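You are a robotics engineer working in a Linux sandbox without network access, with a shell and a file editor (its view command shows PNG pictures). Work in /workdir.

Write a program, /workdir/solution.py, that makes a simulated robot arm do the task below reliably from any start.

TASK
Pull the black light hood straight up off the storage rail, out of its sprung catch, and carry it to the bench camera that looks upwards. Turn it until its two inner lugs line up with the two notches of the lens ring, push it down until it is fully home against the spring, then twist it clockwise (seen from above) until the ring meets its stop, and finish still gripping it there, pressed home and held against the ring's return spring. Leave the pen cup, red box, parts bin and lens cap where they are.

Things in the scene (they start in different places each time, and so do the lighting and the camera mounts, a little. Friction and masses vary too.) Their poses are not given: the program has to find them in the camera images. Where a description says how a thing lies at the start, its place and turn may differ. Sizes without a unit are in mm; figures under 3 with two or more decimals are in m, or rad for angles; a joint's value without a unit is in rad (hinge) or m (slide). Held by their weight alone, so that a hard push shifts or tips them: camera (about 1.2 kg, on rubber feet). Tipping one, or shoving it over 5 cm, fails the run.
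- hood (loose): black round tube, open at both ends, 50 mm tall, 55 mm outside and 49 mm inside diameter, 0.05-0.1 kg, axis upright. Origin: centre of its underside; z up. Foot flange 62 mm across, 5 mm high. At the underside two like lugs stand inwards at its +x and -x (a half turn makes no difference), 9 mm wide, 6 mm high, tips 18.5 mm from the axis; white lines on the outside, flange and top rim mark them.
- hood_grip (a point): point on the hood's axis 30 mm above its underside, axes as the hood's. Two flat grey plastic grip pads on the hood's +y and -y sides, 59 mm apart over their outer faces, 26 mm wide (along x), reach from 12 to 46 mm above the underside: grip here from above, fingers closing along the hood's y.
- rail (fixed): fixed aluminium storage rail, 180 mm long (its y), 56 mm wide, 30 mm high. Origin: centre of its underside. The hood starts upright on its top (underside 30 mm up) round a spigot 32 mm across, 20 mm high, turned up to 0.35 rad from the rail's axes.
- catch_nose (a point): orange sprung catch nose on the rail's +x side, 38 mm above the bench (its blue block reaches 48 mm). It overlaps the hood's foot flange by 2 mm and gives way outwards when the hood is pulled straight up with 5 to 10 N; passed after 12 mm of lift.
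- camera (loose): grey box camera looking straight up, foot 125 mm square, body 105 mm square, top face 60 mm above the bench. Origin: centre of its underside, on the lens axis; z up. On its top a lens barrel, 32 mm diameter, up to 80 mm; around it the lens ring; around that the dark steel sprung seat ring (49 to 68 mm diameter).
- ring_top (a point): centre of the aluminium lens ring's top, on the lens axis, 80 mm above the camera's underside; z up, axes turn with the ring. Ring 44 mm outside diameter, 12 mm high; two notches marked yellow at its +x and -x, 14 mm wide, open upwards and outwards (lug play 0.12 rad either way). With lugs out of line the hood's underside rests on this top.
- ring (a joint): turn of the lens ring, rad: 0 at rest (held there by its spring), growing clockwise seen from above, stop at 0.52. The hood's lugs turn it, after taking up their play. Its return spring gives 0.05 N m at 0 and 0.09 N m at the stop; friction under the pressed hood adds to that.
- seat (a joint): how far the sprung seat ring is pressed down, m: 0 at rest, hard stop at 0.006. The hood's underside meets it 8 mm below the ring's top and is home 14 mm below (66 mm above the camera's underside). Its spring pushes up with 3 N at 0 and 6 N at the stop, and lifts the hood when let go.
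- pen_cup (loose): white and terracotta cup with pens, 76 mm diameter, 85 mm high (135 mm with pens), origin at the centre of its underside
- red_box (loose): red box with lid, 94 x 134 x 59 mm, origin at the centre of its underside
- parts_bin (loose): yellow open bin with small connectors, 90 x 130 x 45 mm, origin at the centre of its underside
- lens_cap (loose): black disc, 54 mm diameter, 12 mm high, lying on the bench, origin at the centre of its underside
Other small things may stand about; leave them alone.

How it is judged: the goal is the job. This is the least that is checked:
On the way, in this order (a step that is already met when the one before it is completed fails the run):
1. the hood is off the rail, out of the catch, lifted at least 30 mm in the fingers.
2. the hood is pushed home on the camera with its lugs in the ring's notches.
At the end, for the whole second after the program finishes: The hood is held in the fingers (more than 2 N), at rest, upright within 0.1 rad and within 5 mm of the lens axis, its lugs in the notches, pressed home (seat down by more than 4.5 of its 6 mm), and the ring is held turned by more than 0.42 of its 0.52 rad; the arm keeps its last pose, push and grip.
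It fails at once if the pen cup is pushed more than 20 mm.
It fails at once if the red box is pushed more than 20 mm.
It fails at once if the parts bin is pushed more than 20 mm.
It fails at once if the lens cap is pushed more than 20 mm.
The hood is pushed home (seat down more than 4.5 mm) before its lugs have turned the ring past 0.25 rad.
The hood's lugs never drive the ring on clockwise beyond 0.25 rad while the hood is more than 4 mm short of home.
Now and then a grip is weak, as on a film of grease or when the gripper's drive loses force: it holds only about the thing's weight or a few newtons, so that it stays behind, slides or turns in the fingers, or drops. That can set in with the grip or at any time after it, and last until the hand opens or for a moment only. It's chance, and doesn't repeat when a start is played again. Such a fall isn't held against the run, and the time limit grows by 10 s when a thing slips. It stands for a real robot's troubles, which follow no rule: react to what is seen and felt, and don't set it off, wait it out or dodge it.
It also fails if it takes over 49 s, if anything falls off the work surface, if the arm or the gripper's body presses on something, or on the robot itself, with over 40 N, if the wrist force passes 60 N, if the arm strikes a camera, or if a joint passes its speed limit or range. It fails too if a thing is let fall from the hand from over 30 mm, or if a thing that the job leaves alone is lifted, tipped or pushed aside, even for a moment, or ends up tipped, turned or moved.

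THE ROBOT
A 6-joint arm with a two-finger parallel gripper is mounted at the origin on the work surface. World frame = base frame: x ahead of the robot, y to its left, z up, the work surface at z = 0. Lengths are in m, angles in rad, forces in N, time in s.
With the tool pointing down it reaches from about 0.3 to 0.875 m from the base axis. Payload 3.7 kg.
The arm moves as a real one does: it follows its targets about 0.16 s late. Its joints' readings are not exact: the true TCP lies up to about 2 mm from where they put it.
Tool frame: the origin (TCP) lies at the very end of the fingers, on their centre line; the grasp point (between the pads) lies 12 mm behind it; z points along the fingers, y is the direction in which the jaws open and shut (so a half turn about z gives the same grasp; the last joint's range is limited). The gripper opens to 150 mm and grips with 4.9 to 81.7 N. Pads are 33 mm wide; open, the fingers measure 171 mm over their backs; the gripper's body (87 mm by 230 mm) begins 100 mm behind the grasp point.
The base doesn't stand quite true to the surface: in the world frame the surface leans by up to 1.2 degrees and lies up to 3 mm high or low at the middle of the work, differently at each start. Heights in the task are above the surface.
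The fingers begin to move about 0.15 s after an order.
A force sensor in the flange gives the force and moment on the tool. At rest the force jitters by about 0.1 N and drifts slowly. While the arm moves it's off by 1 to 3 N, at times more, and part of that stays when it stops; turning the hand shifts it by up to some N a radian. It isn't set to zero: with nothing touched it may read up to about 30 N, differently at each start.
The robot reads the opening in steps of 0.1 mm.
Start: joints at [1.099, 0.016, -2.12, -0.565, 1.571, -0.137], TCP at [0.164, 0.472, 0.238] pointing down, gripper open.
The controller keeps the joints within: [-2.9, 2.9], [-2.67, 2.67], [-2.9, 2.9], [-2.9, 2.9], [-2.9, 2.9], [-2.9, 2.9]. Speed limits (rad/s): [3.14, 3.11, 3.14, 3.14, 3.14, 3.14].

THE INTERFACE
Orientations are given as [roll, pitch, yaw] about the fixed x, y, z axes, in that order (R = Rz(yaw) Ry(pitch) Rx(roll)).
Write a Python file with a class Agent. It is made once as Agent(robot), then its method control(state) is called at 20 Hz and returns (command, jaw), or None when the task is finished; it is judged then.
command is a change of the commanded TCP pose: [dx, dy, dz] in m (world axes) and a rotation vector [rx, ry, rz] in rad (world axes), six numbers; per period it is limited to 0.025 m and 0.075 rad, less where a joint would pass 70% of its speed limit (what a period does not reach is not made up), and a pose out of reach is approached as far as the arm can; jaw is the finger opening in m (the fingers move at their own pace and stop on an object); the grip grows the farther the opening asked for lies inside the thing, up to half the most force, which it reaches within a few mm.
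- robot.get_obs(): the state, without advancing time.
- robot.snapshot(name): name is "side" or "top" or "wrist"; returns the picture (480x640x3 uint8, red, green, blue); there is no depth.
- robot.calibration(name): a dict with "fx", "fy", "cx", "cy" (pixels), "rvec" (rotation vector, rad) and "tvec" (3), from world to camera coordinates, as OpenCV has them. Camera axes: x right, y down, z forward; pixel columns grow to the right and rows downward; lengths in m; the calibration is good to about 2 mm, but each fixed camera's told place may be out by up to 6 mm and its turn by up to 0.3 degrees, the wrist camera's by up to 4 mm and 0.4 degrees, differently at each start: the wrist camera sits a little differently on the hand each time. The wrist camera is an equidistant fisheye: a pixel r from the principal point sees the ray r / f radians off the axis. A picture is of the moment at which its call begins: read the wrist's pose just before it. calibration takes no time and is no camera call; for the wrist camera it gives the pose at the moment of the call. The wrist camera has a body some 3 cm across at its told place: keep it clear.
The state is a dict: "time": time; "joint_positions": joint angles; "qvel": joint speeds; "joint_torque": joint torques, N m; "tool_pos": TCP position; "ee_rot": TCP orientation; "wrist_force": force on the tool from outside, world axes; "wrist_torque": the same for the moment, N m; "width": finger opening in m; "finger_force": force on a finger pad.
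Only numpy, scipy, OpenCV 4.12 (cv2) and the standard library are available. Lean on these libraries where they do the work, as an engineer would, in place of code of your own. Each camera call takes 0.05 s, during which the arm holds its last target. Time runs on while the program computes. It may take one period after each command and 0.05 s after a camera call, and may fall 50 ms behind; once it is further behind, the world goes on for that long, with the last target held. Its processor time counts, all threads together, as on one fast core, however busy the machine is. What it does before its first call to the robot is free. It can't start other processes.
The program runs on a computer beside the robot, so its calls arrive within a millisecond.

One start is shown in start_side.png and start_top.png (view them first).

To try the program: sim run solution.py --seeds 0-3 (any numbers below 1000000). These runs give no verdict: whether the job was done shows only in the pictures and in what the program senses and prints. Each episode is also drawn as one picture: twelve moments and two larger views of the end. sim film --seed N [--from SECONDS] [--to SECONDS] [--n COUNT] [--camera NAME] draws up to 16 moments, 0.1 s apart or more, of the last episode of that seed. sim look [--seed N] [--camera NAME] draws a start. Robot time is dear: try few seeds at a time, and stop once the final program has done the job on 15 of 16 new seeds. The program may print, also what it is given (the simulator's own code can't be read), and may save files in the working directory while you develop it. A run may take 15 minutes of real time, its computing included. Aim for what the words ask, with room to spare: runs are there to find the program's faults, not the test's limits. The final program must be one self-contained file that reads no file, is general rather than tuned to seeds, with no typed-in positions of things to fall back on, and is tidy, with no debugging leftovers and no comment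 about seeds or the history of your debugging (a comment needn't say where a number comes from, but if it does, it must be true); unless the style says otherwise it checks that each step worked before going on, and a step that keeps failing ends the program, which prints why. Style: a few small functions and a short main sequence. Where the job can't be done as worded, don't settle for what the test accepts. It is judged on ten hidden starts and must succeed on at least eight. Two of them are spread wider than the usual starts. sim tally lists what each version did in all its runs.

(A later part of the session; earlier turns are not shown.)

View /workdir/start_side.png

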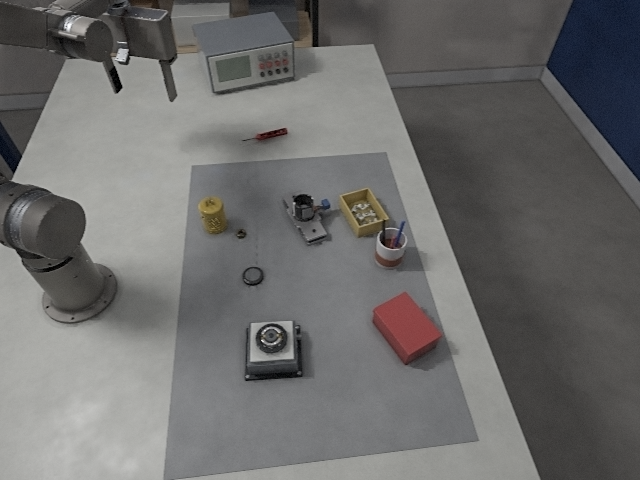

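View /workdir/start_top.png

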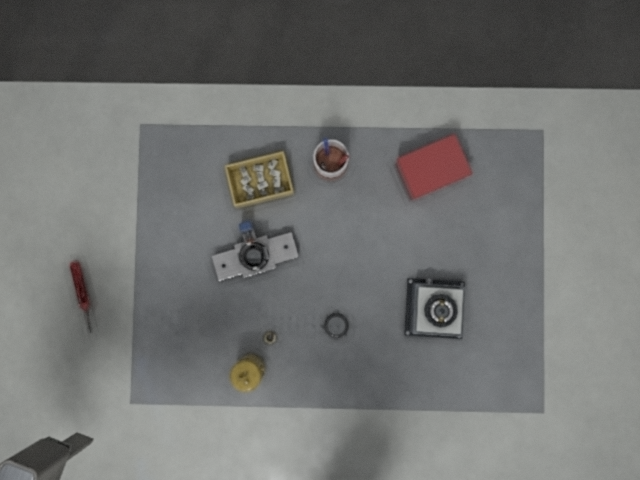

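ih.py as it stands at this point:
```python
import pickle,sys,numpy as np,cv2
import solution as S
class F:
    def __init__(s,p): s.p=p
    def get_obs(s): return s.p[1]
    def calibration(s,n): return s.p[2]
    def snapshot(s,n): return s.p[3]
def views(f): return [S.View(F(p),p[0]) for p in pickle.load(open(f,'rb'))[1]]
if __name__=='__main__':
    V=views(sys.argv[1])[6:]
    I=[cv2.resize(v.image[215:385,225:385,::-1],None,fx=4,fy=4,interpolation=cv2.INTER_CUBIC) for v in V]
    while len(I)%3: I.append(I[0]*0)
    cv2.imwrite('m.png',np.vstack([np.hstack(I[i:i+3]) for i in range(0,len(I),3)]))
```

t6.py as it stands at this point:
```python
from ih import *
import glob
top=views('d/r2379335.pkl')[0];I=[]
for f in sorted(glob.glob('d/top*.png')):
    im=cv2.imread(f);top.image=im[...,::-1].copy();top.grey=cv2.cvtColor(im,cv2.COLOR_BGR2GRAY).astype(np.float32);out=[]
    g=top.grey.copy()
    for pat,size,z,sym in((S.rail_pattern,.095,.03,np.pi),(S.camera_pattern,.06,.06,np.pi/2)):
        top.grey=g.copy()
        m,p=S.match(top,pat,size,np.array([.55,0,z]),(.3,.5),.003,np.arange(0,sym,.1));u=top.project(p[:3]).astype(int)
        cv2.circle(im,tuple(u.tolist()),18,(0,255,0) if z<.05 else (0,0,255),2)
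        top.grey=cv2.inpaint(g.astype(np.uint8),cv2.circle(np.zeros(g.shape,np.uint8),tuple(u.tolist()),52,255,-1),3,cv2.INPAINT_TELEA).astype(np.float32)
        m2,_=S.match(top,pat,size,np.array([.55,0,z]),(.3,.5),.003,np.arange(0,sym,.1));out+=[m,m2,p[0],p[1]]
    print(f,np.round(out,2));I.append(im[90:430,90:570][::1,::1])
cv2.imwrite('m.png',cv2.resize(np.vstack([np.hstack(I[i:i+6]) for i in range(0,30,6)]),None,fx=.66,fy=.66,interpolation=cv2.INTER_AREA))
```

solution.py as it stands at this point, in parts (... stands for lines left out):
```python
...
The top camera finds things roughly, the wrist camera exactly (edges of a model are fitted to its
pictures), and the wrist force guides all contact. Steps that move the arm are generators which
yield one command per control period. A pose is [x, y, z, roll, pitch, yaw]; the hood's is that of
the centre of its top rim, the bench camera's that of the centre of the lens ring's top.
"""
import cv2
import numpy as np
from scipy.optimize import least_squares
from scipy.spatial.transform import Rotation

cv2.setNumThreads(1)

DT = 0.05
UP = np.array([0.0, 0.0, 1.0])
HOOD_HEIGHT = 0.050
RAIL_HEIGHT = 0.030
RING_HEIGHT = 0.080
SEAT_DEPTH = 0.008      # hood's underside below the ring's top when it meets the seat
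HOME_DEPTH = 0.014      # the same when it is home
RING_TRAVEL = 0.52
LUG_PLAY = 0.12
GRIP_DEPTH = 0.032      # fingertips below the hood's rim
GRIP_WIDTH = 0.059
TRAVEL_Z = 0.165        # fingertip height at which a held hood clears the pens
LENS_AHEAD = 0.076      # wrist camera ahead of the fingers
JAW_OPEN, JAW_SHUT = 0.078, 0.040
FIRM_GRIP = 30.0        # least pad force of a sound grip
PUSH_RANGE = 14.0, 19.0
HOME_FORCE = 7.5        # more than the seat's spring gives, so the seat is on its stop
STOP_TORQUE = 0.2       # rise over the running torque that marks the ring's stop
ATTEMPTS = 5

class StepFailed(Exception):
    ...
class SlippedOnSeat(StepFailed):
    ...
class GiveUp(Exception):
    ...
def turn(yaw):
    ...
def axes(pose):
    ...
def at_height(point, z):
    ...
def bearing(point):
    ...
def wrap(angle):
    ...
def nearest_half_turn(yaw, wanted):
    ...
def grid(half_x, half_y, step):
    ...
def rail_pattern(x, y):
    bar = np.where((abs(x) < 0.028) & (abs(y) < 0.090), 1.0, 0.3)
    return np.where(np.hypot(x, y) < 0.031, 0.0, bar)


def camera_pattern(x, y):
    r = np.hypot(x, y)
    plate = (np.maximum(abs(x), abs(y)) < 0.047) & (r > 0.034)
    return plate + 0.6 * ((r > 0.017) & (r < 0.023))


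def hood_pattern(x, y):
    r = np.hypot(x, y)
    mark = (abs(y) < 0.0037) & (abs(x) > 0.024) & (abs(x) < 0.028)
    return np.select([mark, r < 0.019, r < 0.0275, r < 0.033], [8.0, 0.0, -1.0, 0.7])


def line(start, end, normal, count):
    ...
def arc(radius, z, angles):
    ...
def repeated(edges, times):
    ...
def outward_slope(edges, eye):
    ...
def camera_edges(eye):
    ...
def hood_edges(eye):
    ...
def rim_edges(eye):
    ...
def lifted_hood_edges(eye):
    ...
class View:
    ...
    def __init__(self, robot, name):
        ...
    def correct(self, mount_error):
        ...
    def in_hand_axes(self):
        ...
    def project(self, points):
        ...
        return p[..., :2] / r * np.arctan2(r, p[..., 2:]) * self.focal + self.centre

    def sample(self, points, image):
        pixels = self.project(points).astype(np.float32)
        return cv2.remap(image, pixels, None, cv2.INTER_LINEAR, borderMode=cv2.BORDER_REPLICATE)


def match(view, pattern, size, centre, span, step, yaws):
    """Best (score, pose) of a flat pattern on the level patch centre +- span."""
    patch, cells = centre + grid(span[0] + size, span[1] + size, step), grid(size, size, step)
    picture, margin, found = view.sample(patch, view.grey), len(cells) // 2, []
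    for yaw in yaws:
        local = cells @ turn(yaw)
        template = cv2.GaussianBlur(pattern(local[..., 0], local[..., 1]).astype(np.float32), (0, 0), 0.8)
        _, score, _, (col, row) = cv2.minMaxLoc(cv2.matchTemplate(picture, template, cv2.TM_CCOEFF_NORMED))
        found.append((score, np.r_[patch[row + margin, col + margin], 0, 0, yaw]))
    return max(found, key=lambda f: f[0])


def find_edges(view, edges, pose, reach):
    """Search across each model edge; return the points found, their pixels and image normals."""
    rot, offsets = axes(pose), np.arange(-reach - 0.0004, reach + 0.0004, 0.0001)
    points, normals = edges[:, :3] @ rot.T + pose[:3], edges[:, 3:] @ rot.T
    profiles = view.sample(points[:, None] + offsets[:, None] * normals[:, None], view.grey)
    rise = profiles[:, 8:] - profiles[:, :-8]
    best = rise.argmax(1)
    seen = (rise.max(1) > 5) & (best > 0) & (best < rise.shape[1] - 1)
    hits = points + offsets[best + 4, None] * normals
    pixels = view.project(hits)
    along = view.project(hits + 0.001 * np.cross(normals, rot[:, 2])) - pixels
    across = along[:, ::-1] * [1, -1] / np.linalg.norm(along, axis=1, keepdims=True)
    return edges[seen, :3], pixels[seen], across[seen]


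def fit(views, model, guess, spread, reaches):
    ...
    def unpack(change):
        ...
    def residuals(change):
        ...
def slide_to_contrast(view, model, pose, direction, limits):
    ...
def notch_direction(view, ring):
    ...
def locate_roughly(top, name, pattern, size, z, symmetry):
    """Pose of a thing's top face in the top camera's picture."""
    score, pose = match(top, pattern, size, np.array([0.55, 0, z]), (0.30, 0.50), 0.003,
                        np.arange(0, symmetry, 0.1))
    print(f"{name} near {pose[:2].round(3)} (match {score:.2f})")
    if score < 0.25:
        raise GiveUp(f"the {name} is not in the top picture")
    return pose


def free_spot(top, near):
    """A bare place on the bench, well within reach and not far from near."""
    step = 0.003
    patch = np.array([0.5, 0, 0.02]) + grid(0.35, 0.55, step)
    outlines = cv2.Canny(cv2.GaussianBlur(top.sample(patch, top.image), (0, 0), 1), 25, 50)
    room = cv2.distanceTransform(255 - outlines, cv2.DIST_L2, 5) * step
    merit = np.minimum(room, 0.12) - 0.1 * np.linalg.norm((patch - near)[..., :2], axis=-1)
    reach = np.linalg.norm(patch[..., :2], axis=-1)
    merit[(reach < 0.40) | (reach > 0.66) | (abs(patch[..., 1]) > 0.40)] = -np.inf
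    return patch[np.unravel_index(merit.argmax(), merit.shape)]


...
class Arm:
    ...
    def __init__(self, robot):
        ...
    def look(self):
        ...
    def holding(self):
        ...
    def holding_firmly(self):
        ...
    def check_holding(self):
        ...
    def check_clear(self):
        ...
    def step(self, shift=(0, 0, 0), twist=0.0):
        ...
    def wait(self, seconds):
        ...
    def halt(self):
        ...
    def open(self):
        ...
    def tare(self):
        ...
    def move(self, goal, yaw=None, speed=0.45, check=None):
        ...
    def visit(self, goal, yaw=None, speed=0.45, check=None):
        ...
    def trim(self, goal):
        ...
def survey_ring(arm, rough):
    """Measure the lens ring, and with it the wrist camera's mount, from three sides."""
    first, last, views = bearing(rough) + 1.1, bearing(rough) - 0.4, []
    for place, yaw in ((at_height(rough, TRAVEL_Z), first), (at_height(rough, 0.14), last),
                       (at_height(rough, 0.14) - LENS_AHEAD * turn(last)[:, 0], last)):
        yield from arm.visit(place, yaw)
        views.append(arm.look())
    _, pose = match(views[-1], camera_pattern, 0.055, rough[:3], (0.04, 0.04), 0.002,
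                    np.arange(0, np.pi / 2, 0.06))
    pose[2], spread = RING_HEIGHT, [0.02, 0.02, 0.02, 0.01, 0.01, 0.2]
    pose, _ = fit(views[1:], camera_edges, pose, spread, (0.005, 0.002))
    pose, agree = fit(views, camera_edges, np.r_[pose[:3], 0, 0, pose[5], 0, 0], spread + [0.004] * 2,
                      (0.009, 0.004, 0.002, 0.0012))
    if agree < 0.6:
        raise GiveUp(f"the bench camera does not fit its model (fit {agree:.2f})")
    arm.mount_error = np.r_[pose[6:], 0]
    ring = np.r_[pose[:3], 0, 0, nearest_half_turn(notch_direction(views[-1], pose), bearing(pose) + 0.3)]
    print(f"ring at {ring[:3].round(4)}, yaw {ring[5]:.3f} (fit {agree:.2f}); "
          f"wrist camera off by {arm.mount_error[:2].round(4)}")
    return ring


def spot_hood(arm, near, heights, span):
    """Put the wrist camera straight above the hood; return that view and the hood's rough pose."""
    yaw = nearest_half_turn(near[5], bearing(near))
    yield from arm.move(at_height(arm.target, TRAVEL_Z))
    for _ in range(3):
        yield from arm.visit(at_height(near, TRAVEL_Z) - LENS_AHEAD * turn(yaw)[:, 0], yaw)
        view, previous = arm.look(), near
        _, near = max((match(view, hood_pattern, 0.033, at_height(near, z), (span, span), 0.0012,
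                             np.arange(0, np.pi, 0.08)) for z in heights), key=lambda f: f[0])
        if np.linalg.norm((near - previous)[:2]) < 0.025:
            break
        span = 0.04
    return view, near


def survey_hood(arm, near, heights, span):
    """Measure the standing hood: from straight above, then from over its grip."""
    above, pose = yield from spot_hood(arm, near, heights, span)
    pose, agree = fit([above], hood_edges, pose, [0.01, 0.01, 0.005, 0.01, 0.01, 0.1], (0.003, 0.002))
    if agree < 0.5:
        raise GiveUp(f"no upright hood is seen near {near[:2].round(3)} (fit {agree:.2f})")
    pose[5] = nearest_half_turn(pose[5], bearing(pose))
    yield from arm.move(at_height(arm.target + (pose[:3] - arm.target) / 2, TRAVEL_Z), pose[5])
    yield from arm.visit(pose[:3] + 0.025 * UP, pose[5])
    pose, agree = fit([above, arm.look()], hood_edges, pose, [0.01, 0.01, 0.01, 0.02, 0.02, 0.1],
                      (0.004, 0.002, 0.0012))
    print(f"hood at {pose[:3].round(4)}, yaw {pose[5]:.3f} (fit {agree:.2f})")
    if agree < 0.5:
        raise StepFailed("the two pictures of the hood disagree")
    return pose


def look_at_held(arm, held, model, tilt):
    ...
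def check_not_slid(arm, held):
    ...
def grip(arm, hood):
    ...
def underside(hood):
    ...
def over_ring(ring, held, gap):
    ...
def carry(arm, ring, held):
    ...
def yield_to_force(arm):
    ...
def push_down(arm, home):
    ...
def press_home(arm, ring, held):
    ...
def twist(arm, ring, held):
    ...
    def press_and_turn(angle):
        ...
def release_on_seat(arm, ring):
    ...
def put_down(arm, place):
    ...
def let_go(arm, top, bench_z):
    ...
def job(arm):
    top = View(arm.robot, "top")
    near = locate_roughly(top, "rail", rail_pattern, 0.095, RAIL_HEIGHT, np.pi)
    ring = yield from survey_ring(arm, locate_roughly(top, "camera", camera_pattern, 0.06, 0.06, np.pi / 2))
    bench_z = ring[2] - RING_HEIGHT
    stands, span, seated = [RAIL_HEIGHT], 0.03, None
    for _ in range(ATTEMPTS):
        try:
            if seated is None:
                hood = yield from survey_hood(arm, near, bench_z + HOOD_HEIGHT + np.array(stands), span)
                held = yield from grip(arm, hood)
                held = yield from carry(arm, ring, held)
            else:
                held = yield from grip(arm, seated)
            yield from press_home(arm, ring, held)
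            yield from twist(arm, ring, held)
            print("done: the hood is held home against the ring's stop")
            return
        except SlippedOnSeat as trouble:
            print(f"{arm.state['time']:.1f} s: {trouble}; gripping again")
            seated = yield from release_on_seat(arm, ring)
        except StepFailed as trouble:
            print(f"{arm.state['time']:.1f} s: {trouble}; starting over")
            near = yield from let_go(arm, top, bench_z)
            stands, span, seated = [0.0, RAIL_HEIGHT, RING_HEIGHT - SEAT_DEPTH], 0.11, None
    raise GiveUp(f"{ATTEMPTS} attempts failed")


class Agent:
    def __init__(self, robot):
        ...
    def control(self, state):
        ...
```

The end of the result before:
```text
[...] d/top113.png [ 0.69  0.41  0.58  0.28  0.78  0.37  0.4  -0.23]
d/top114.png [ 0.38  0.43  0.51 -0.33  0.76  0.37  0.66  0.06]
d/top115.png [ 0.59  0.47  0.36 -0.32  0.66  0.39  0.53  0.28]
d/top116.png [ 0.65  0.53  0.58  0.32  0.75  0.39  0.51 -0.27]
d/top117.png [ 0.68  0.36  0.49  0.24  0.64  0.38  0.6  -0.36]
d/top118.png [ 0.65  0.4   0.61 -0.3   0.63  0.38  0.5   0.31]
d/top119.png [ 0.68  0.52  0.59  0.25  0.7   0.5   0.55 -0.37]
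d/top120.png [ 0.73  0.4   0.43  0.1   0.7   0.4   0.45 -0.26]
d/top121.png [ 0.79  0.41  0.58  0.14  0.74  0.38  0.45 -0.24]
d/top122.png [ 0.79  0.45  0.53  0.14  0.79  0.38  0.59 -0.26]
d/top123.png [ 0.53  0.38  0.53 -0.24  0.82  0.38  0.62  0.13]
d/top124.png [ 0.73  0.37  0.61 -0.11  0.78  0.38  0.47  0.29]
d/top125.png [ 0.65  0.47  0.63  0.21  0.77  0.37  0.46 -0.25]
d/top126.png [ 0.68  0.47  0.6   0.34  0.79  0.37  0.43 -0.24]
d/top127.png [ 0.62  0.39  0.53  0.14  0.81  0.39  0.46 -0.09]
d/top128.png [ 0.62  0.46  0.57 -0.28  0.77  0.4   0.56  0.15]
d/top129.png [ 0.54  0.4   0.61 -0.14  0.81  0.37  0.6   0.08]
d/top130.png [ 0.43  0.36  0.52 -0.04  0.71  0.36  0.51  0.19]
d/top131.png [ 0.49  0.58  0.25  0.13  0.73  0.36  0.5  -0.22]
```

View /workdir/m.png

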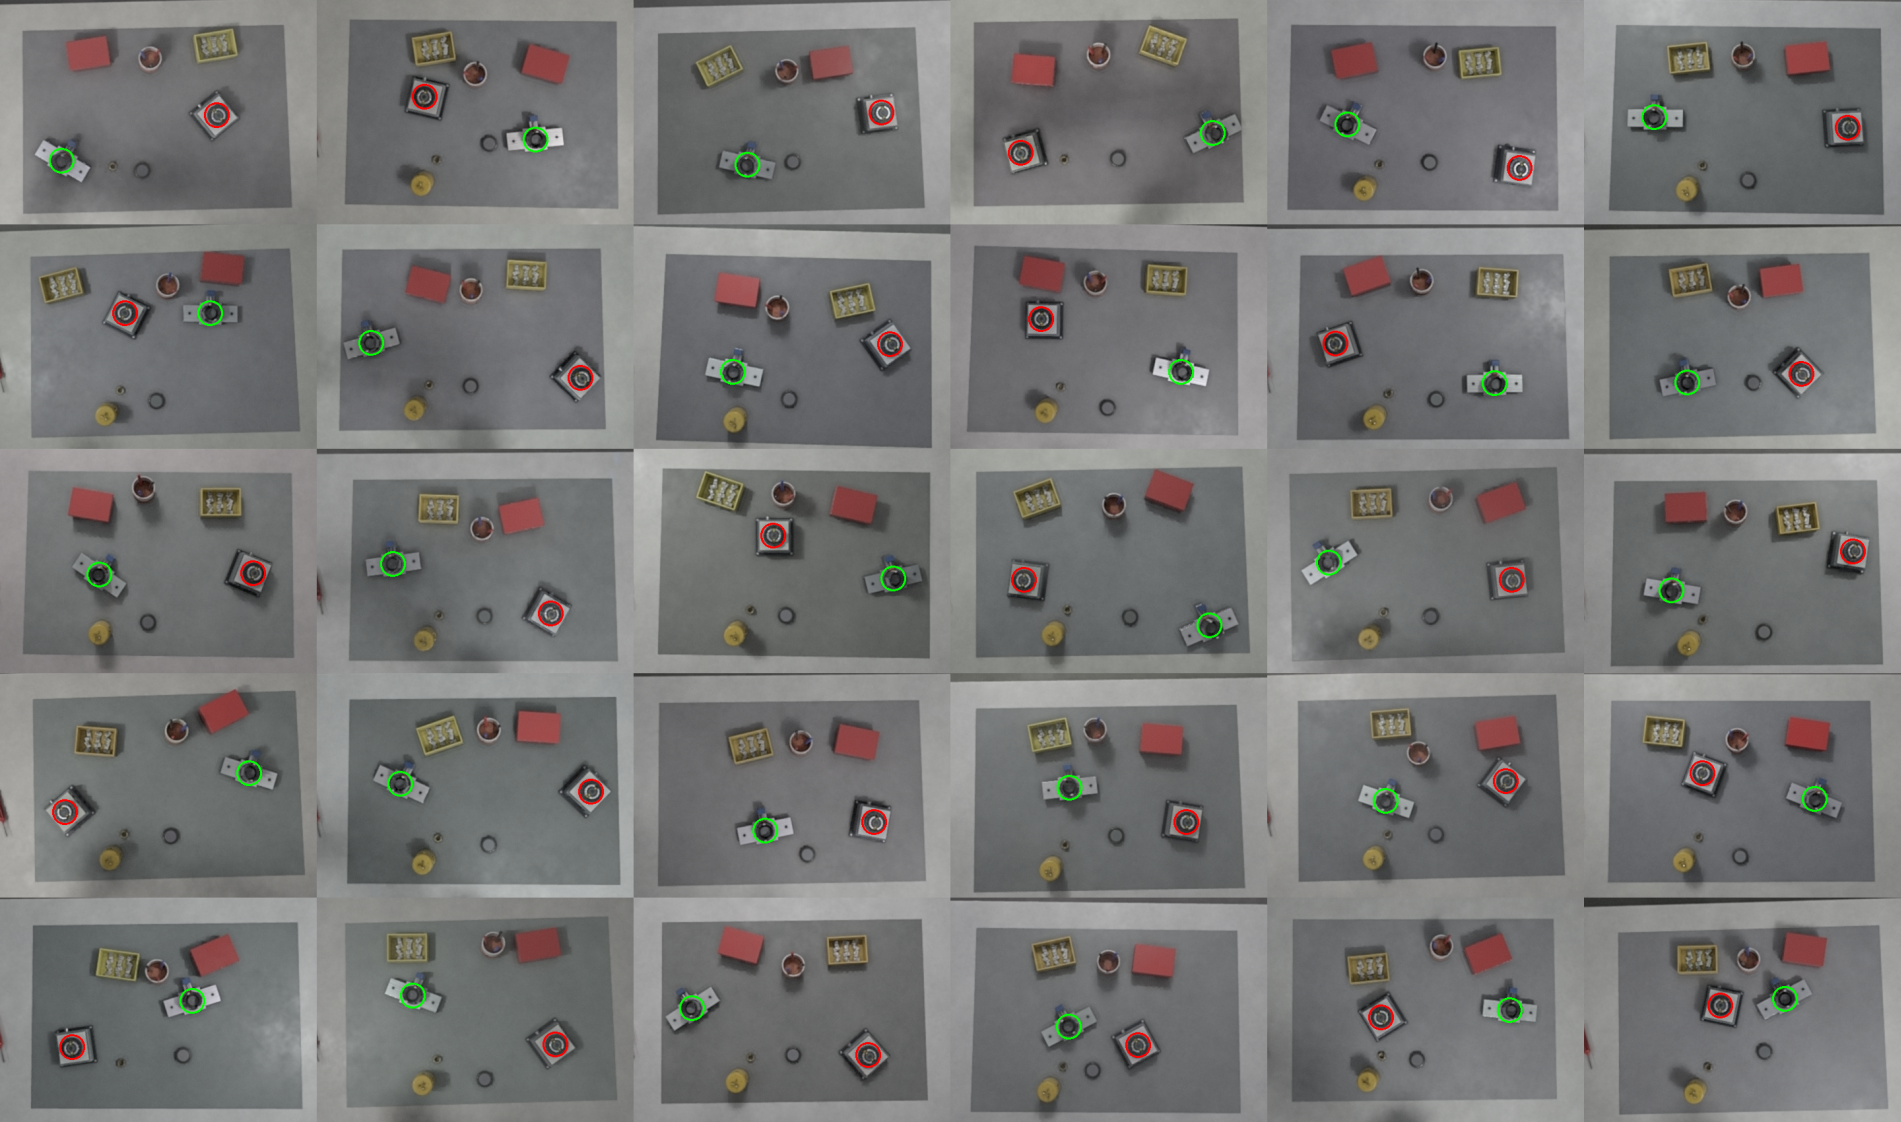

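```bash
cd /workdir; python3 - <<'E'
s=open('solution.py').read()
def rep(a,b):
    global s
    assert s.count(a)==1,a
    s=s.replace(a,b)
rep('''    bar = np.where((abs(x) < 0.028) & (abs(y) < 0.090), 1.0, 0.3)
    return np.where(np.hypot(x, y) < 0.031, 0.0, bar)
''','''    """Brightness and blueness of the rail, with the hood on it, seen from above."""
    bar = np.where((abs(x) < 0.028) & (abs(y) < 0.090), 1.0, 0.5)
    return [bar * (np.hypot(x, y) > 0.031), np.hypot(x - 0.064, y) < 0.012]
''')
rep("return plate + 0.6 * ((r > 0.017) & (r < 0.023))","return [plate + 0.6 * ((r > 0.017) & (r < 0.023))]")
rep("return np.select([mark, r < 0.019, r < 0.0275, r < 0.033], [8.0, 0.0, -1.0, 0.7])","return [np.select([mark, r < 0.019, r < 0.0275, r < 0.033], [8.0, 0.0, -1.0, 0.7])]")
a=s.index('    picture, margin, found');b=s.index('        found.append')
s=s[:a]+'''    rgb, margin, found = view.sample(patch, view.image).astype(np.float32), len(cells) // 2, []
    layers = rgb.mean(-1), np.maximum(rgb[..., 2] - rgb[..., :2].max(-1), 0)
    for yaw in yaws:
        local = cells @ turn(yaw)
        templates = [cv2.GaussianBlur(np.float32(t), (0, 0), 0.8) for t in pattern(local[..., 0], local[..., 1])]
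        scores = [cv2.matchTemplate(layer, t, cv2.TM_CCOEFF_NORMED) for layer, t in zip(layers, templates)]
        _, score, _, (col, row) = cv2.minMaxLoc(np.mean(scores, axis=0))
'''+s[b:]
rep("RAIL_HEIGHT, np.pi)","RAIL_HEIGHT, 2 * np.pi)")
open('solution.py','w').write(s)
E
cat > t6.py <<'E'
from ih import *
import glob,time
top=views('d/r2379335.pkl')[0]
for f in sorted(glob.glob('d/top*.png')):
    im=cv2.imread(f)[...,::-1].copy();out=[]
    for pat,size,z,sym in((S.rail_pattern,.095,.03,2*np.pi),(S.camera_pattern,.06,.06,np.pi/2)):
        top.image=im;t=time.time()
        m,p=S.match(top,pat,size,np.array([.55,0,z]),(.3,.5),.003,np.arange(0,sym,.1));u=top.project(p[:3]).astype(int);t=time.time()-t
        top.image=cv2.inpaint(im,cv2.circle(np.zeros(im.shape[:2],np.uint8),tuple(u.tolist()),52,255,-1),3,cv2.INPAINT_TELEA)
        m2,_=S.match(top,pat,size,np.array([.55,0,z]),(.3,.5),.003,np.arange(0,sym,.1));out+=[m,m2,p[0],p[1],S.wrap(p[5]),t]
    print(f,np.round(out,2))
E
python3 t6.py
```

```text
d/top100.png [ 0.74  0.47  0.43  0.33 -0.58  0.29  0.79  0.44  0.57 -0.19  0.7   0.03]
d/top101.png [ 0.79  0.3   0.49 -0.2   0.1   0.29  0.75  0.41  0.63  0.17  1.3   0.03]
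d/top102.png [ 0.76  0.51  0.41  0.16 -0.28  0.26  0.65  0.38  0.57 -0.29  0.1   0.03]
d/top103.png [ 0.78  0.48  0.5  -0.34  0.4   0.28  0.73  0.48  0.46  0.29  0.3   0.03]
d/top104.png [ 0.73  0.34  0.55  0.26 -0.48  0.28  0.67  0.37  0.39 -0.29  1.4   0.03]
d/top105.png [ 0.81  0.41  0.57  0.3  -0.08  0.29  0.73  0.38  0.52 -0.34  0.    0.03]
d/top106.png [ 0.74  0.43  0.66 -0.17 -0.08  0.3   0.73  0.37  0.66  0.11  1.1   0.03]
d/top107.png [ 0.74  0.3   0.57  0.35  0.3   0.29  0.73  0.4   0.44 -0.33  0.7   0.03]
d/top108.png [ 0.83  0.3   0.47  0.2  -0.18  0.29  0.74  0.39  0.55 -0.32  0.6   0.03]
d/top109.png [ 0.77  0.4   0.46 -0.23 -0.28  0.29  0.8   0.39  0.64  0.22  1.5   0.03]
d/top110.png [ 0.76  0.34  0.42 -0.22 -0.08  0.29  0.75  0.37  0.57  0.3   0.3   0.03]
d/top111.png [ 0.7   0.35  0.44  0.19  0.2   0.29  0.69  0.39  0.45 -0.18  0.7   0.03]
d/top112.png [ 0.77  0.39  0.54  0.2  -0.58  0.29  0.65  0.36  0.53 -0.3   1.2   0.03]
d/top113.png [ 0.78  0.5   0.58  0.28  0.1   0.29  0.78  0.4   0.4  -0.23  1.    0.03]
d/top114.png [ 0.69  0.49  0.52 -0.34  0.2   0.28  0.76  0.37  0.66  0.06  0.    0.03]
d/top115.png [ 0.75  0.51  0.36 -0.32  0.4   0.29  0.66  0.39  0.53  0.28  1.4   0.03]
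d/top116.png [ 0.75  0.52  0.59  0.33  0.6   0.28  0.75  0.39  0.51 -0.27  0.1   0.03]
d/top117.png [ 0.73  0.55  0.49  0.24 -0.18  0.27  0.64  0.38  0.6  -0.36  1.4   0.03]
d/top118.png [ 0.76  0.58  0.62 -0.3  -0.38  0.27  0.62  0.38  0.5   0.31  0.7   0.03]
d/top119.png [ 0.78  0.45  0.6   0.25 -0.48  0.28  0.71  0.5   0.55 -0.37  0.8   0.03]
d/top120.png [ 0.76  0.51  0.43  0.1   0.2   0.29  0.7   0.4   0.45 -0.26  1.4   0.03]
d/top121.png [ 0.85  0.51  0.58  0.14  0.1   0.28  0.74  0.39  0.45 -0.24  1.4   0.02]
d/top122.png [ 0.82  0.3   0.54  0.14 -0.38  0.25  0.79  0.39  0.59 -0.26  0.9   0.03]
d/top123.png [ 0.71  0.31  0.53 -0.24 -0.38  0.26  0.82  0.38  0.62  0.13  1.2   0.03]
d/top124.png [ 0.74  0.47  0.61 -0.11  0.3   0.26  0.77  0.38  0.47  0.29  0.1   0.03]
d/top125.png [ 0.8   0.49  0.64  0.21 -0.38  0.27  0.77  0.37  0.46 -0.25  0.6   0.03]
d/top126.png [ 0.78  0.43  0.6   0.34  0.6   0.28  0.79  0.37  0.43 -0.24  0.7   0.03]
d/top127.png [ 0.79  0.45  0.53  0.14  0.5   0.28  0.81  0.39  0.46 -0.09  0.5   0.03]
d/top128.png [ 0.78  0.34  0.57 -0.29 -0.08  0.25  0.77  0.4   0.56  0.15  0.5   0.03]
d/top129.png [ 0.73  0.49  0.62 -0.14  0.5   0.28  0.81  0.37  0.6   0.08  1.3   0.03]
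d/top130.png [ 0.69  0.32  0.51 -0.16 -0.18  0.25  0.71  0.36  0.51  0.19  0.    0.03]
d/top131.png [ 0.67  0.44  0.44  0.32 -0.48  0.25  0.73  0.36  0.5  -0.22  0.1   0.02]
```

```bash
cd /workdir; cat > inj.py <<'E'

_B=Agent
class Agent(_B):
    n=0;t0=None
    def control(s,st):
        c=super().control(st)
        if c is None: return c
        if s.t0 is None and 'carry' in s.log[-1][5]: s.t0=st['time']
        if s.t0 and 0<st['time']-s.t0-WHEN<0.27: return c[0],0.0605
        return c
E
for p in "104 3.4" "112 1.5" "120 5.0"; do set -- $p; (cat solution.py tail.py inj.py; echo "WHEN=$2") > dev.py; sim run dev.py --seeds $1; done
```

```text
seed 104: ran (21.11 s, 0.31 s of it while the program computed)
  peaks (forces smoothed over 0.04 s; joint_speed as a share of its limit): {'wrist_N': 3.85, 'joint_speed': 0.47}
  printed:
    rail near [0.52  0.252] (match 0.74)
    camera near [ 0.385 -0.303] (match 0.68)
    ring at [ 0.389  -0.3032  0.0762], yaw -0.126 (fit 0.97); wrist camera off by [ 0.0009 -0.0009]
    hood at [0.5226 0.2483 0.08  ], yaw -0.267 (fit 0.99)
    gripped, rim at [-0.7  0.3 32.1] mm from the fingertips (fit 1.00)
    in hand: slid -0.6 mm, tilt 0.021 (fit 0.97)
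    17.3 s: the hood has left the fingers; starting over
    giving up: no upright hood is seen near [ 0.429 -0.141] (fit 0.48)
    /workdir/d/r2399344.pkl
seed 104 drawn, picture: /workdir/pics/film_17_104.png
1 run
seed 112: ran (35.43 s, 0.38 s of it while the program computed)
  peaks (forces smoothed over 0.04 s; joint_speed as a share of its limit): {'wrist_N': 22.22, 'joint_speed': 0.38}
  printed:
    rail near [0.508 0.201] (match 0.78)
    camera near [ 0.52  -0.294] (match 0.68)
    ring at [ 0.5173 -0.2974  0.0781], yaw -0.375 (fit 0.95); wrist camera off by [-0.0018  0.0021]
    hood at [0.504  0.1982 0.0729], yaw -0.253 (fit 0.93)
    gripped, rim at [-0.2  0.2 32.1] mm from the fingertips (fit 1.00)
    in hand: slid -28.0 mm, tilt -0.014 (fit 0.28)
    15.4 s: the hood hangs badly in the fingers; starting over
    the hood has left the fingers
    hood at [0.5042 0.2064 0.0718], yaw -0.338 (fit 0.91)
    gripped, rim at [-0.6  0.3 32.2] mm from the fingertips (fit 1.00)
    in hand: slid 0.1 mm, tilt 0.001 (fit 0.99)
    in hand: slid -0.2 mm, tilt 0.002 (fit 0.87)
    pushing with 17.8 N, -1.7 mm above the expected home
    in hand: slid 0.3 mm, tilt 0.002 (fit 0.98)
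    turned 0.686 rad; torque 0.35 N m (0.09 before the stop), push 18.2 N
    in hand: slid 0.4 mm, tilt 0.002 (fit 1.00)
    done: the hood is held home against the ring's stop
    /workdir/d/r2403177.pkl
seed 112 drawn, picture: /workdir/pics/film_18_112.png
1 run
seed 120: ran (29.88 s, 0.28 s of it while the program computed)
  peaks (forces smoothed over 0.04 s; joint_speed as a share of its limit): {'wrist_N': 24.16, 'joint_speed': 0.42}
  printed:
    rail near [0.421 0.084] (match 0.76)
    camera near [ 0.445 -0.273] (match 0.71)
    ring at [ 0.4453 -0.2633  0.0781], yaw -0.197 (fit 0.97); wrist camera off by [-0.0022 -0.0024]
    hood at [0.4201 0.0906 0.0755], yaw 0.080 (fit 0.97)
    gripped, rim at [-1.2  0.1 32.2] mm from the fingertips (fit 1.00)
    in hand: slid -1.4 mm, tilt 0.026 (fit 0.91)
    in hand: slid 0.5 mm, tilt 0.024 (fit 0.98)
    pushing with 15.0 N, 6.9 mm above the expected home
    in hand: slid -4.9 mm, tilt 0.024 (fit 1.00)
    20.5 s: the hood has slid in the fingers; gripping again
    gripped, rim at [ 0.7  0.2 32.4] mm from the fingertips (fit 0.98)
    pushing with 18.0 N, -0.2 mm above the expected home
    in hand: slid 0.2 mm, tilt -0.000 (fit 0.96)
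    turned 0.651 rad; torque 0.46 N m (0.20 before the stop), push 17.4 N
    in hand: slid 0.0 mm, tilt -0.000 (fit 0.96)
    done: the hood is held home against the ring's stop
    /workdir/d/r2407010.pkl
seed 120 drawn, picture: /workdir/pics/film_19_120.png
1 run
```

```bash
cd /workdir; python3 -c "
from ih import *
V=views('d/r2399344.pkl')[8:];print(len(V),[v.tcp for v in V])
cv2.imwrite('m.png',np.hstack([v.image[...,::-1] for v in V]))"; sim film --seed 104 --from 16.6 --to 18.2 --n 12 --camera side
```

View /workdir/m.png

```text
2 [array([ 0.35555599, -0.12752693,  0.16592995]), array([ 0.32817488, -0.02127398,  0.16574782])]
picture: /workdir/pics/part_1_104.png
```

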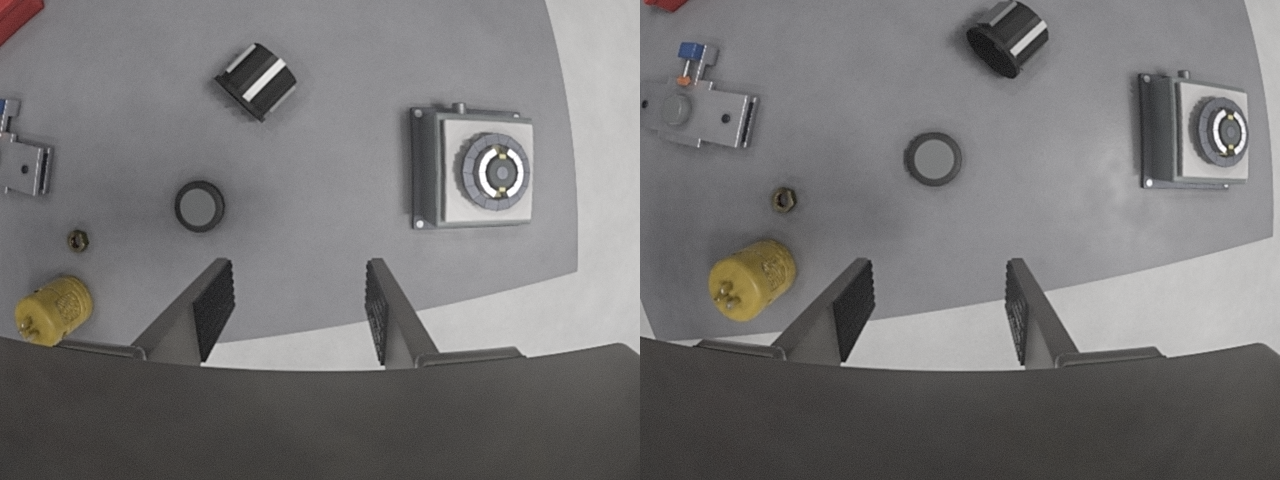

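View /workdir/pics/part_1_104.png

```bash
cd /workdir; cat > t7.py <<'E'
from ih import *
import glob
for f in sorted(glob.glob('d/r*.pkl'))[1:]:
    log,pics=pickle.load(open(f,'rb'));V=views(f)
    for v,p in list(zip(V,pics))[4:]:
        if p[1]['width']>.07 and v.tcp[2]>.16:
            c=v.eye.copy()
            m,q=max((S.match(v,S.hood_pattern,.033,S.at_height(c,z),(.11,.11),.0012,np.arange(0,np.pi,.08)) for z in(.048,.078,.12)),key=lambda f:f[0])
            _,a=S.fit([v],S.hood_edges,q,[0.01, 0.01, 0.005, 0.01, 0.01, 0.1], (0.003, 0.002))
            print(f,round(m,2),q[:3].round(3),(q[:2]-c[:2]).round(3),round(a,2))
E
python3 t7.py
```

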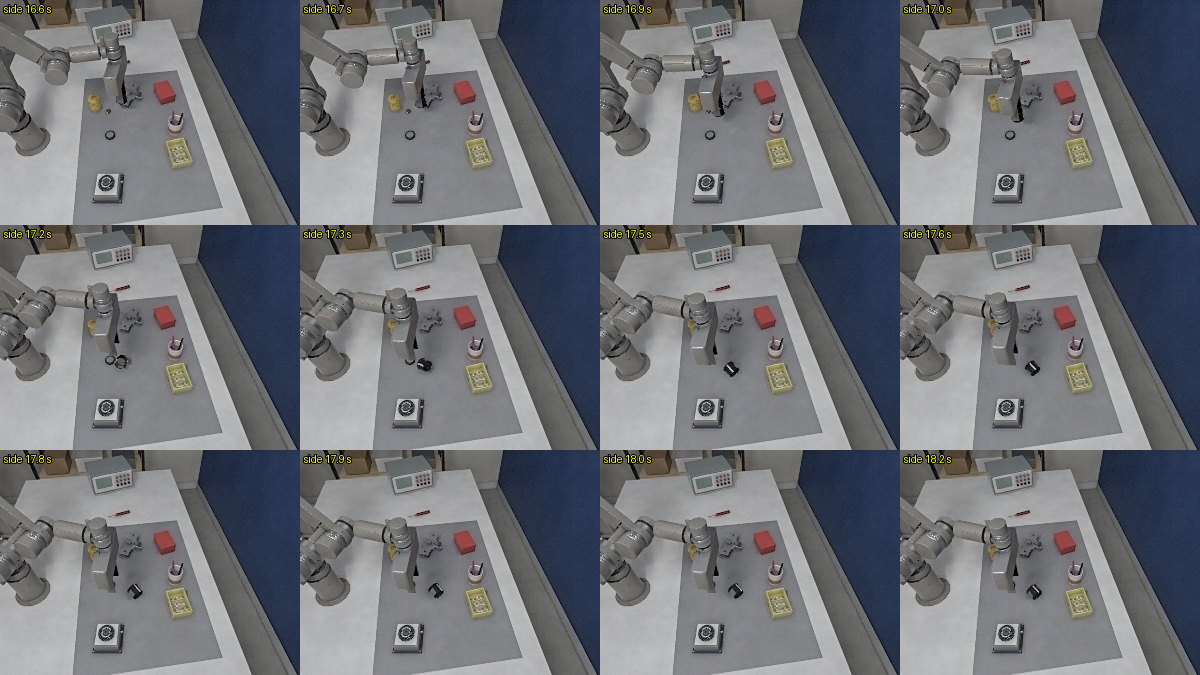

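```text
d/r2363270.pkl 0.42 [ 0.482 -0.275  0.078] [-0.004  0.016] 0.98
d/r2363344.pkl 0.48 [0.5   0.177 0.078] [-0.001  0.008] 1.0
d/r2363406.pkl 0.45 [0.649 0.22  0.078] [0.01 0.01] 0.97
d/r2365943.pkl 0.46 [ 0.378 -0.276  0.078] [0.008 0.008] 1.0
d/r2375447.pkl 0.45 [0.465 0.323 0.078] [-0.005  0.014] 0.97
d/r2375600.pkl 0.45 [0.509 0.318 0.078] [0.006 0.016] 0.92
d/r2376670.pkl 0.44 [ 0.401 -0.213  0.078] [0.005 0.017] 0.97
d/r2377124.pkl 0.46 [ 0.378 -0.276  0.078] [0.008 0.008] 1.0
d/r2379335.pkl 0.47 [ 0.448 -0.283  0.078] [-0.01  0.01] 0.99
d/r2379335.pkl 0.55 [ 0.563 -0.118  0.048] [0.001 0.011] 0.97
d/r2399344.pkl 0.5 [0.522 0.25  0.078] [0.008 0.01 ] 1.0
d/r2399344.pkl 0.37 [ 0.404 -0.045  0.078] [-0.024  0.108] 0.3
d/r2399344.pkl 0.44 [ 0.398 -0.022  0.048] [-0.002  0.025] 0.5
d/r2403177.pkl 0.45 [0.504 0.196 0.078] [0.004 0.006] 0.91
d/r2403177.pkl 0.45 [0.506 0.204 0.078] [0.005 0.018] 0.89
d/r2407010.pkl 0.41 [0.421 0.093 0.078] [-0.002  0.022] 0.98
```

```bash
cd /workdir; python3 - <<'E'
s=open('solution.py').read()
def rep(a,b):
    global s
    assert s.count(a)==1,a
    s=s.replace(a,b)
a=s.index('def match(');b=s.index('def find_edges')
s=s[:a]+'''def match(view, pattern, size, centre, span, step, yaws):
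    """Distinct matches (score, pose) of a flat pattern on the level patch centre +- span, best first."""
    patch, cells = centre + grid(span[0] + size, span[1] + size, step), grid(size, size, step)
    rgb, margin, scores = view.sample(patch, view.image).astype(np.float32), len(cells) // 2, []
    layers = rgb.mean(-1), np.maximum(rgb[..., 2] - rgb[..., :2].max(-1), 0)
    for yaw in yaws:
        x, y, _ = np.moveaxis(cells @ turn(yaw), -1, 0)
        templates = [cv2.GaussianBlur(np.float32(t), (0, 0), 0.8) for t in pattern(x, y)]
        scores.append(np.mean([cv2.matchTemplate(layer, template, cv2.TM_CCOEFF_NORMED)
                               for layer, template in zip(layers, templates)], axis=0))
    best, which = np.max(scores, axis=0), np.argmax(scores, axis=0)
    peaks = np.argwhere(best == maximum_filter(best, len(cells)))
    found = [(best[i, j], np.r_[patch[i + margin, j + margin], 0, 0, yaws[which[i, j]]]) for i, j in peaks]
    return sorted(found, key=lambda f: -f[0])


'''+s[b:]
rep("from scipy.optimize","from scipy.ndimage import maximum_filter\nfrom scipy.optimize")
rep("np.arange(0, symmetry, 0.1))","np.arange(0, symmetry, 0.1))[0]")
rep("np.arange(0, np.pi / 2, 0.06))","np.arange(0, np.pi / 2, 0.06))[0]")
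rep("if score < 0.25:","if score < 0.4:")
rep('''def free_spot''','''def find_hood(view, near, heights, span):
    """Pose and fit of the likeliest upright hood within span of near, its rim at one of the heights."""
    guesses = [pose for z in heights for _, pose in
               match(view, hood_pattern, 0.033, at_height(near, z), (span, span), 0.0012,
                     np.arange(0, np.pi, 0.08))[:3]]
    return max((fit([view], hood_edges, guess, [0.01, 0.01, 0.005, 0.01, 0.01, 0.1], (0.003, 0.002))
                for guess in guesses), key=lambda f: f[1])


def free_spot''')
a=s.index('def spot_hood');b=s.index('    pose[5] = nearest_half_turn(pose[5], bearing(pose))')
s=s[:a]+'''def spot_hood(arm, near, heights, span):
    """Put the wrist camera straight above the hood; return that view and the hood's pose in it."""
    yaw = nearest_half_turn(near[5], bearing(near))
    yield from arm.move(at_height(arm.target, TRAVEL_Z))
    for _ in range(3):
        yield from arm.visit(at_height(near, TRAVEL_Z) - LENS_AHEAD * turn(yaw)[:, 0], yaw)
        view = arm.look()
        pose, agree = find_hood(view, near, heights, span)
        if agree > 0.7 and np.linalg.norm((pose - near)[:2]) < 0.025:
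            return view, pose
        near, span = pose, LOST_SPAN
    raise GiveUp("no upright hood is to be seen; it may have fallen over")


def survey_hood(arm, near, heights, span):
    """Measure the standing hood: from straight above, then from over its grip."""
    above, pose = yield from spot_hood(arm, near, heights, span)
'''+s[b:]
rep("SEAT_DEPTH], 0.11, None","SEAT_DEPTH], LOST_SPAN, None")
rep("JAW_OPEN, JAW_SHUT =","LOST_SPAN = 0.11        # how far round to search for a hood that got away\nJAW_OPEN, JAW_SHUT =")
rep("""    if agree < 0.5:
        raise StepFailed("the two""","""    if agree < 0.6:
        raise StepFailed("the two""")
open('solution.py','w').write(s)
E
cat > t7.py <<'E'
from ih import *
import glob,time
for f in sorted(glob.glob('d/r*.pkl'))[1:]:
    log,pics=pickle.load(open(f,'rb'));V=views(f)
    for v,p in list(zip(V,pics))[4:]:
        if p[1]['width']>.07:
            c=v.eye.copy();t=time.time()
            q,a=S.find_hood(v,c,(.048,.078,.12),.11)
            print(f,v.tcp[2].round(3),q[:3].round(3),(q[:2]-c[:2]).round(3),round(a,2),round(time.time()-t,2))
E
python3 t7.py
```

```text
d/r2363270.pkl 0.166 [ 0.481 -0.274  0.069] [-0.005  0.016] 0.98 0.21
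d/r2363270.pkl 0.096 [ 0.481 -0.274  0.071] [-0.076  0.009] 0.97 0.2
d/r2363344.pkl 0.165 [0.5   0.178 0.074] [-0.001  0.009] 1.0 0.21
d/r2363344.pkl 0.1 [0.499 0.179 0.074] [-0.062  0.051] 0.94 0.21
d/r2363406.pkl 0.166 [0.649 0.22  0.074] [0.01  0.009] 0.97 0.19
d/r2363406.pkl 0.1 [0.647 0.221 0.072] [-0.059  0.05 ] 0.97 0.2
d/r2365943.pkl 0.165 [ 0.379 -0.276  0.068] [0.008 0.008] 1.0 0.2
d/r2365943.pkl 0.093 [ 0.376 -0.275  0.066] [-0.067  0.034] 0.97 0.2
d/r2375447.pkl 0.166 [0.466 0.323 0.077] [-0.004  0.015] 0.97 0.2
d/r2375447.pkl 0.103 [0.464 0.323 0.074] [-0.079  0.004] 0.94 0.2
d/r2375600.pkl 0.166 [0.509 0.317 0.083] [0.006 0.015] 0.92 0.2
d/r2375600.pkl 0.109 [0.508 0.318 0.078] [-0.062  0.046] 1.0 0.22
d/r2376670.pkl 0.166 [ 0.401 -0.213  0.071] [0.005 0.017] 0.97 0.21
d/r2376670.pkl 0.097 [ 0.4   -0.212  0.07 ] [-0.061  0.048] 0.96 0.21
d/r2377124.pkl 0.165 [ 0.379 -0.276  0.068] [0.009 0.008] 1.0 0.2
d/r2377124.pkl 0.093 [ 0.377 -0.275  0.066] [-0.067  0.034] 0.96 0.22
d/r2379335.pkl 0.166 [ 0.449 -0.283  0.081] [-0.009  0.01 ] 0.99 0.21
d/r2379335.pkl 0.107 [ 0.445 -0.283  0.075] [-0.078  0.012] 0.86 0.21
d/r2379335.pkl 0.166 [ 0.563 -0.118  0.048] [0.002 0.011] 0.97 0.21
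d/r2379335.pkl 0.074 [ 0.561 -0.118  0.046] [-0.076  0.011] 0.94 0.22
d/r2399344.pkl 0.166 [0.522 0.25  0.077] [0.008 0.009] 1.0 0.2
d/r2399344.pkl 0.103 [0.521 0.25  0.078] [-0.072  0.033] 0.99 0.21
d/r2399344.pkl 0.166 [ 0.485 -0.111  0.115] [0.057 0.042] 0.37 0.2
d/r2399344.pkl 0.166 [ 0.397 -0.023  0.047] [-0.003  0.024] 0.54 0.21
d/r2403177.pkl 0.165 [0.504 0.196 0.072] [0.004 0.006] 0.91 0.2
d/r2403177.pkl 0.098 [0.505 0.196 0.072] [-0.07   0.027] 0.91 0.21
d/r2403177.pkl 0.166 [0.506 0.204 0.071] [0.004 0.019] 0.89 0.21
d/r2403177.pkl 0.096 [0.508 0.203 0.077] [-0.064  0.032] 0.93 0.22
d/r2407010.pkl 0.165 [0.422 0.094 0.072] [-0.002  0.022] 0.98 0.2
d/r2407010.pkl 0.099 [0.42  0.093 0.072] [-0.077  0.009] 0.96 0.21
```

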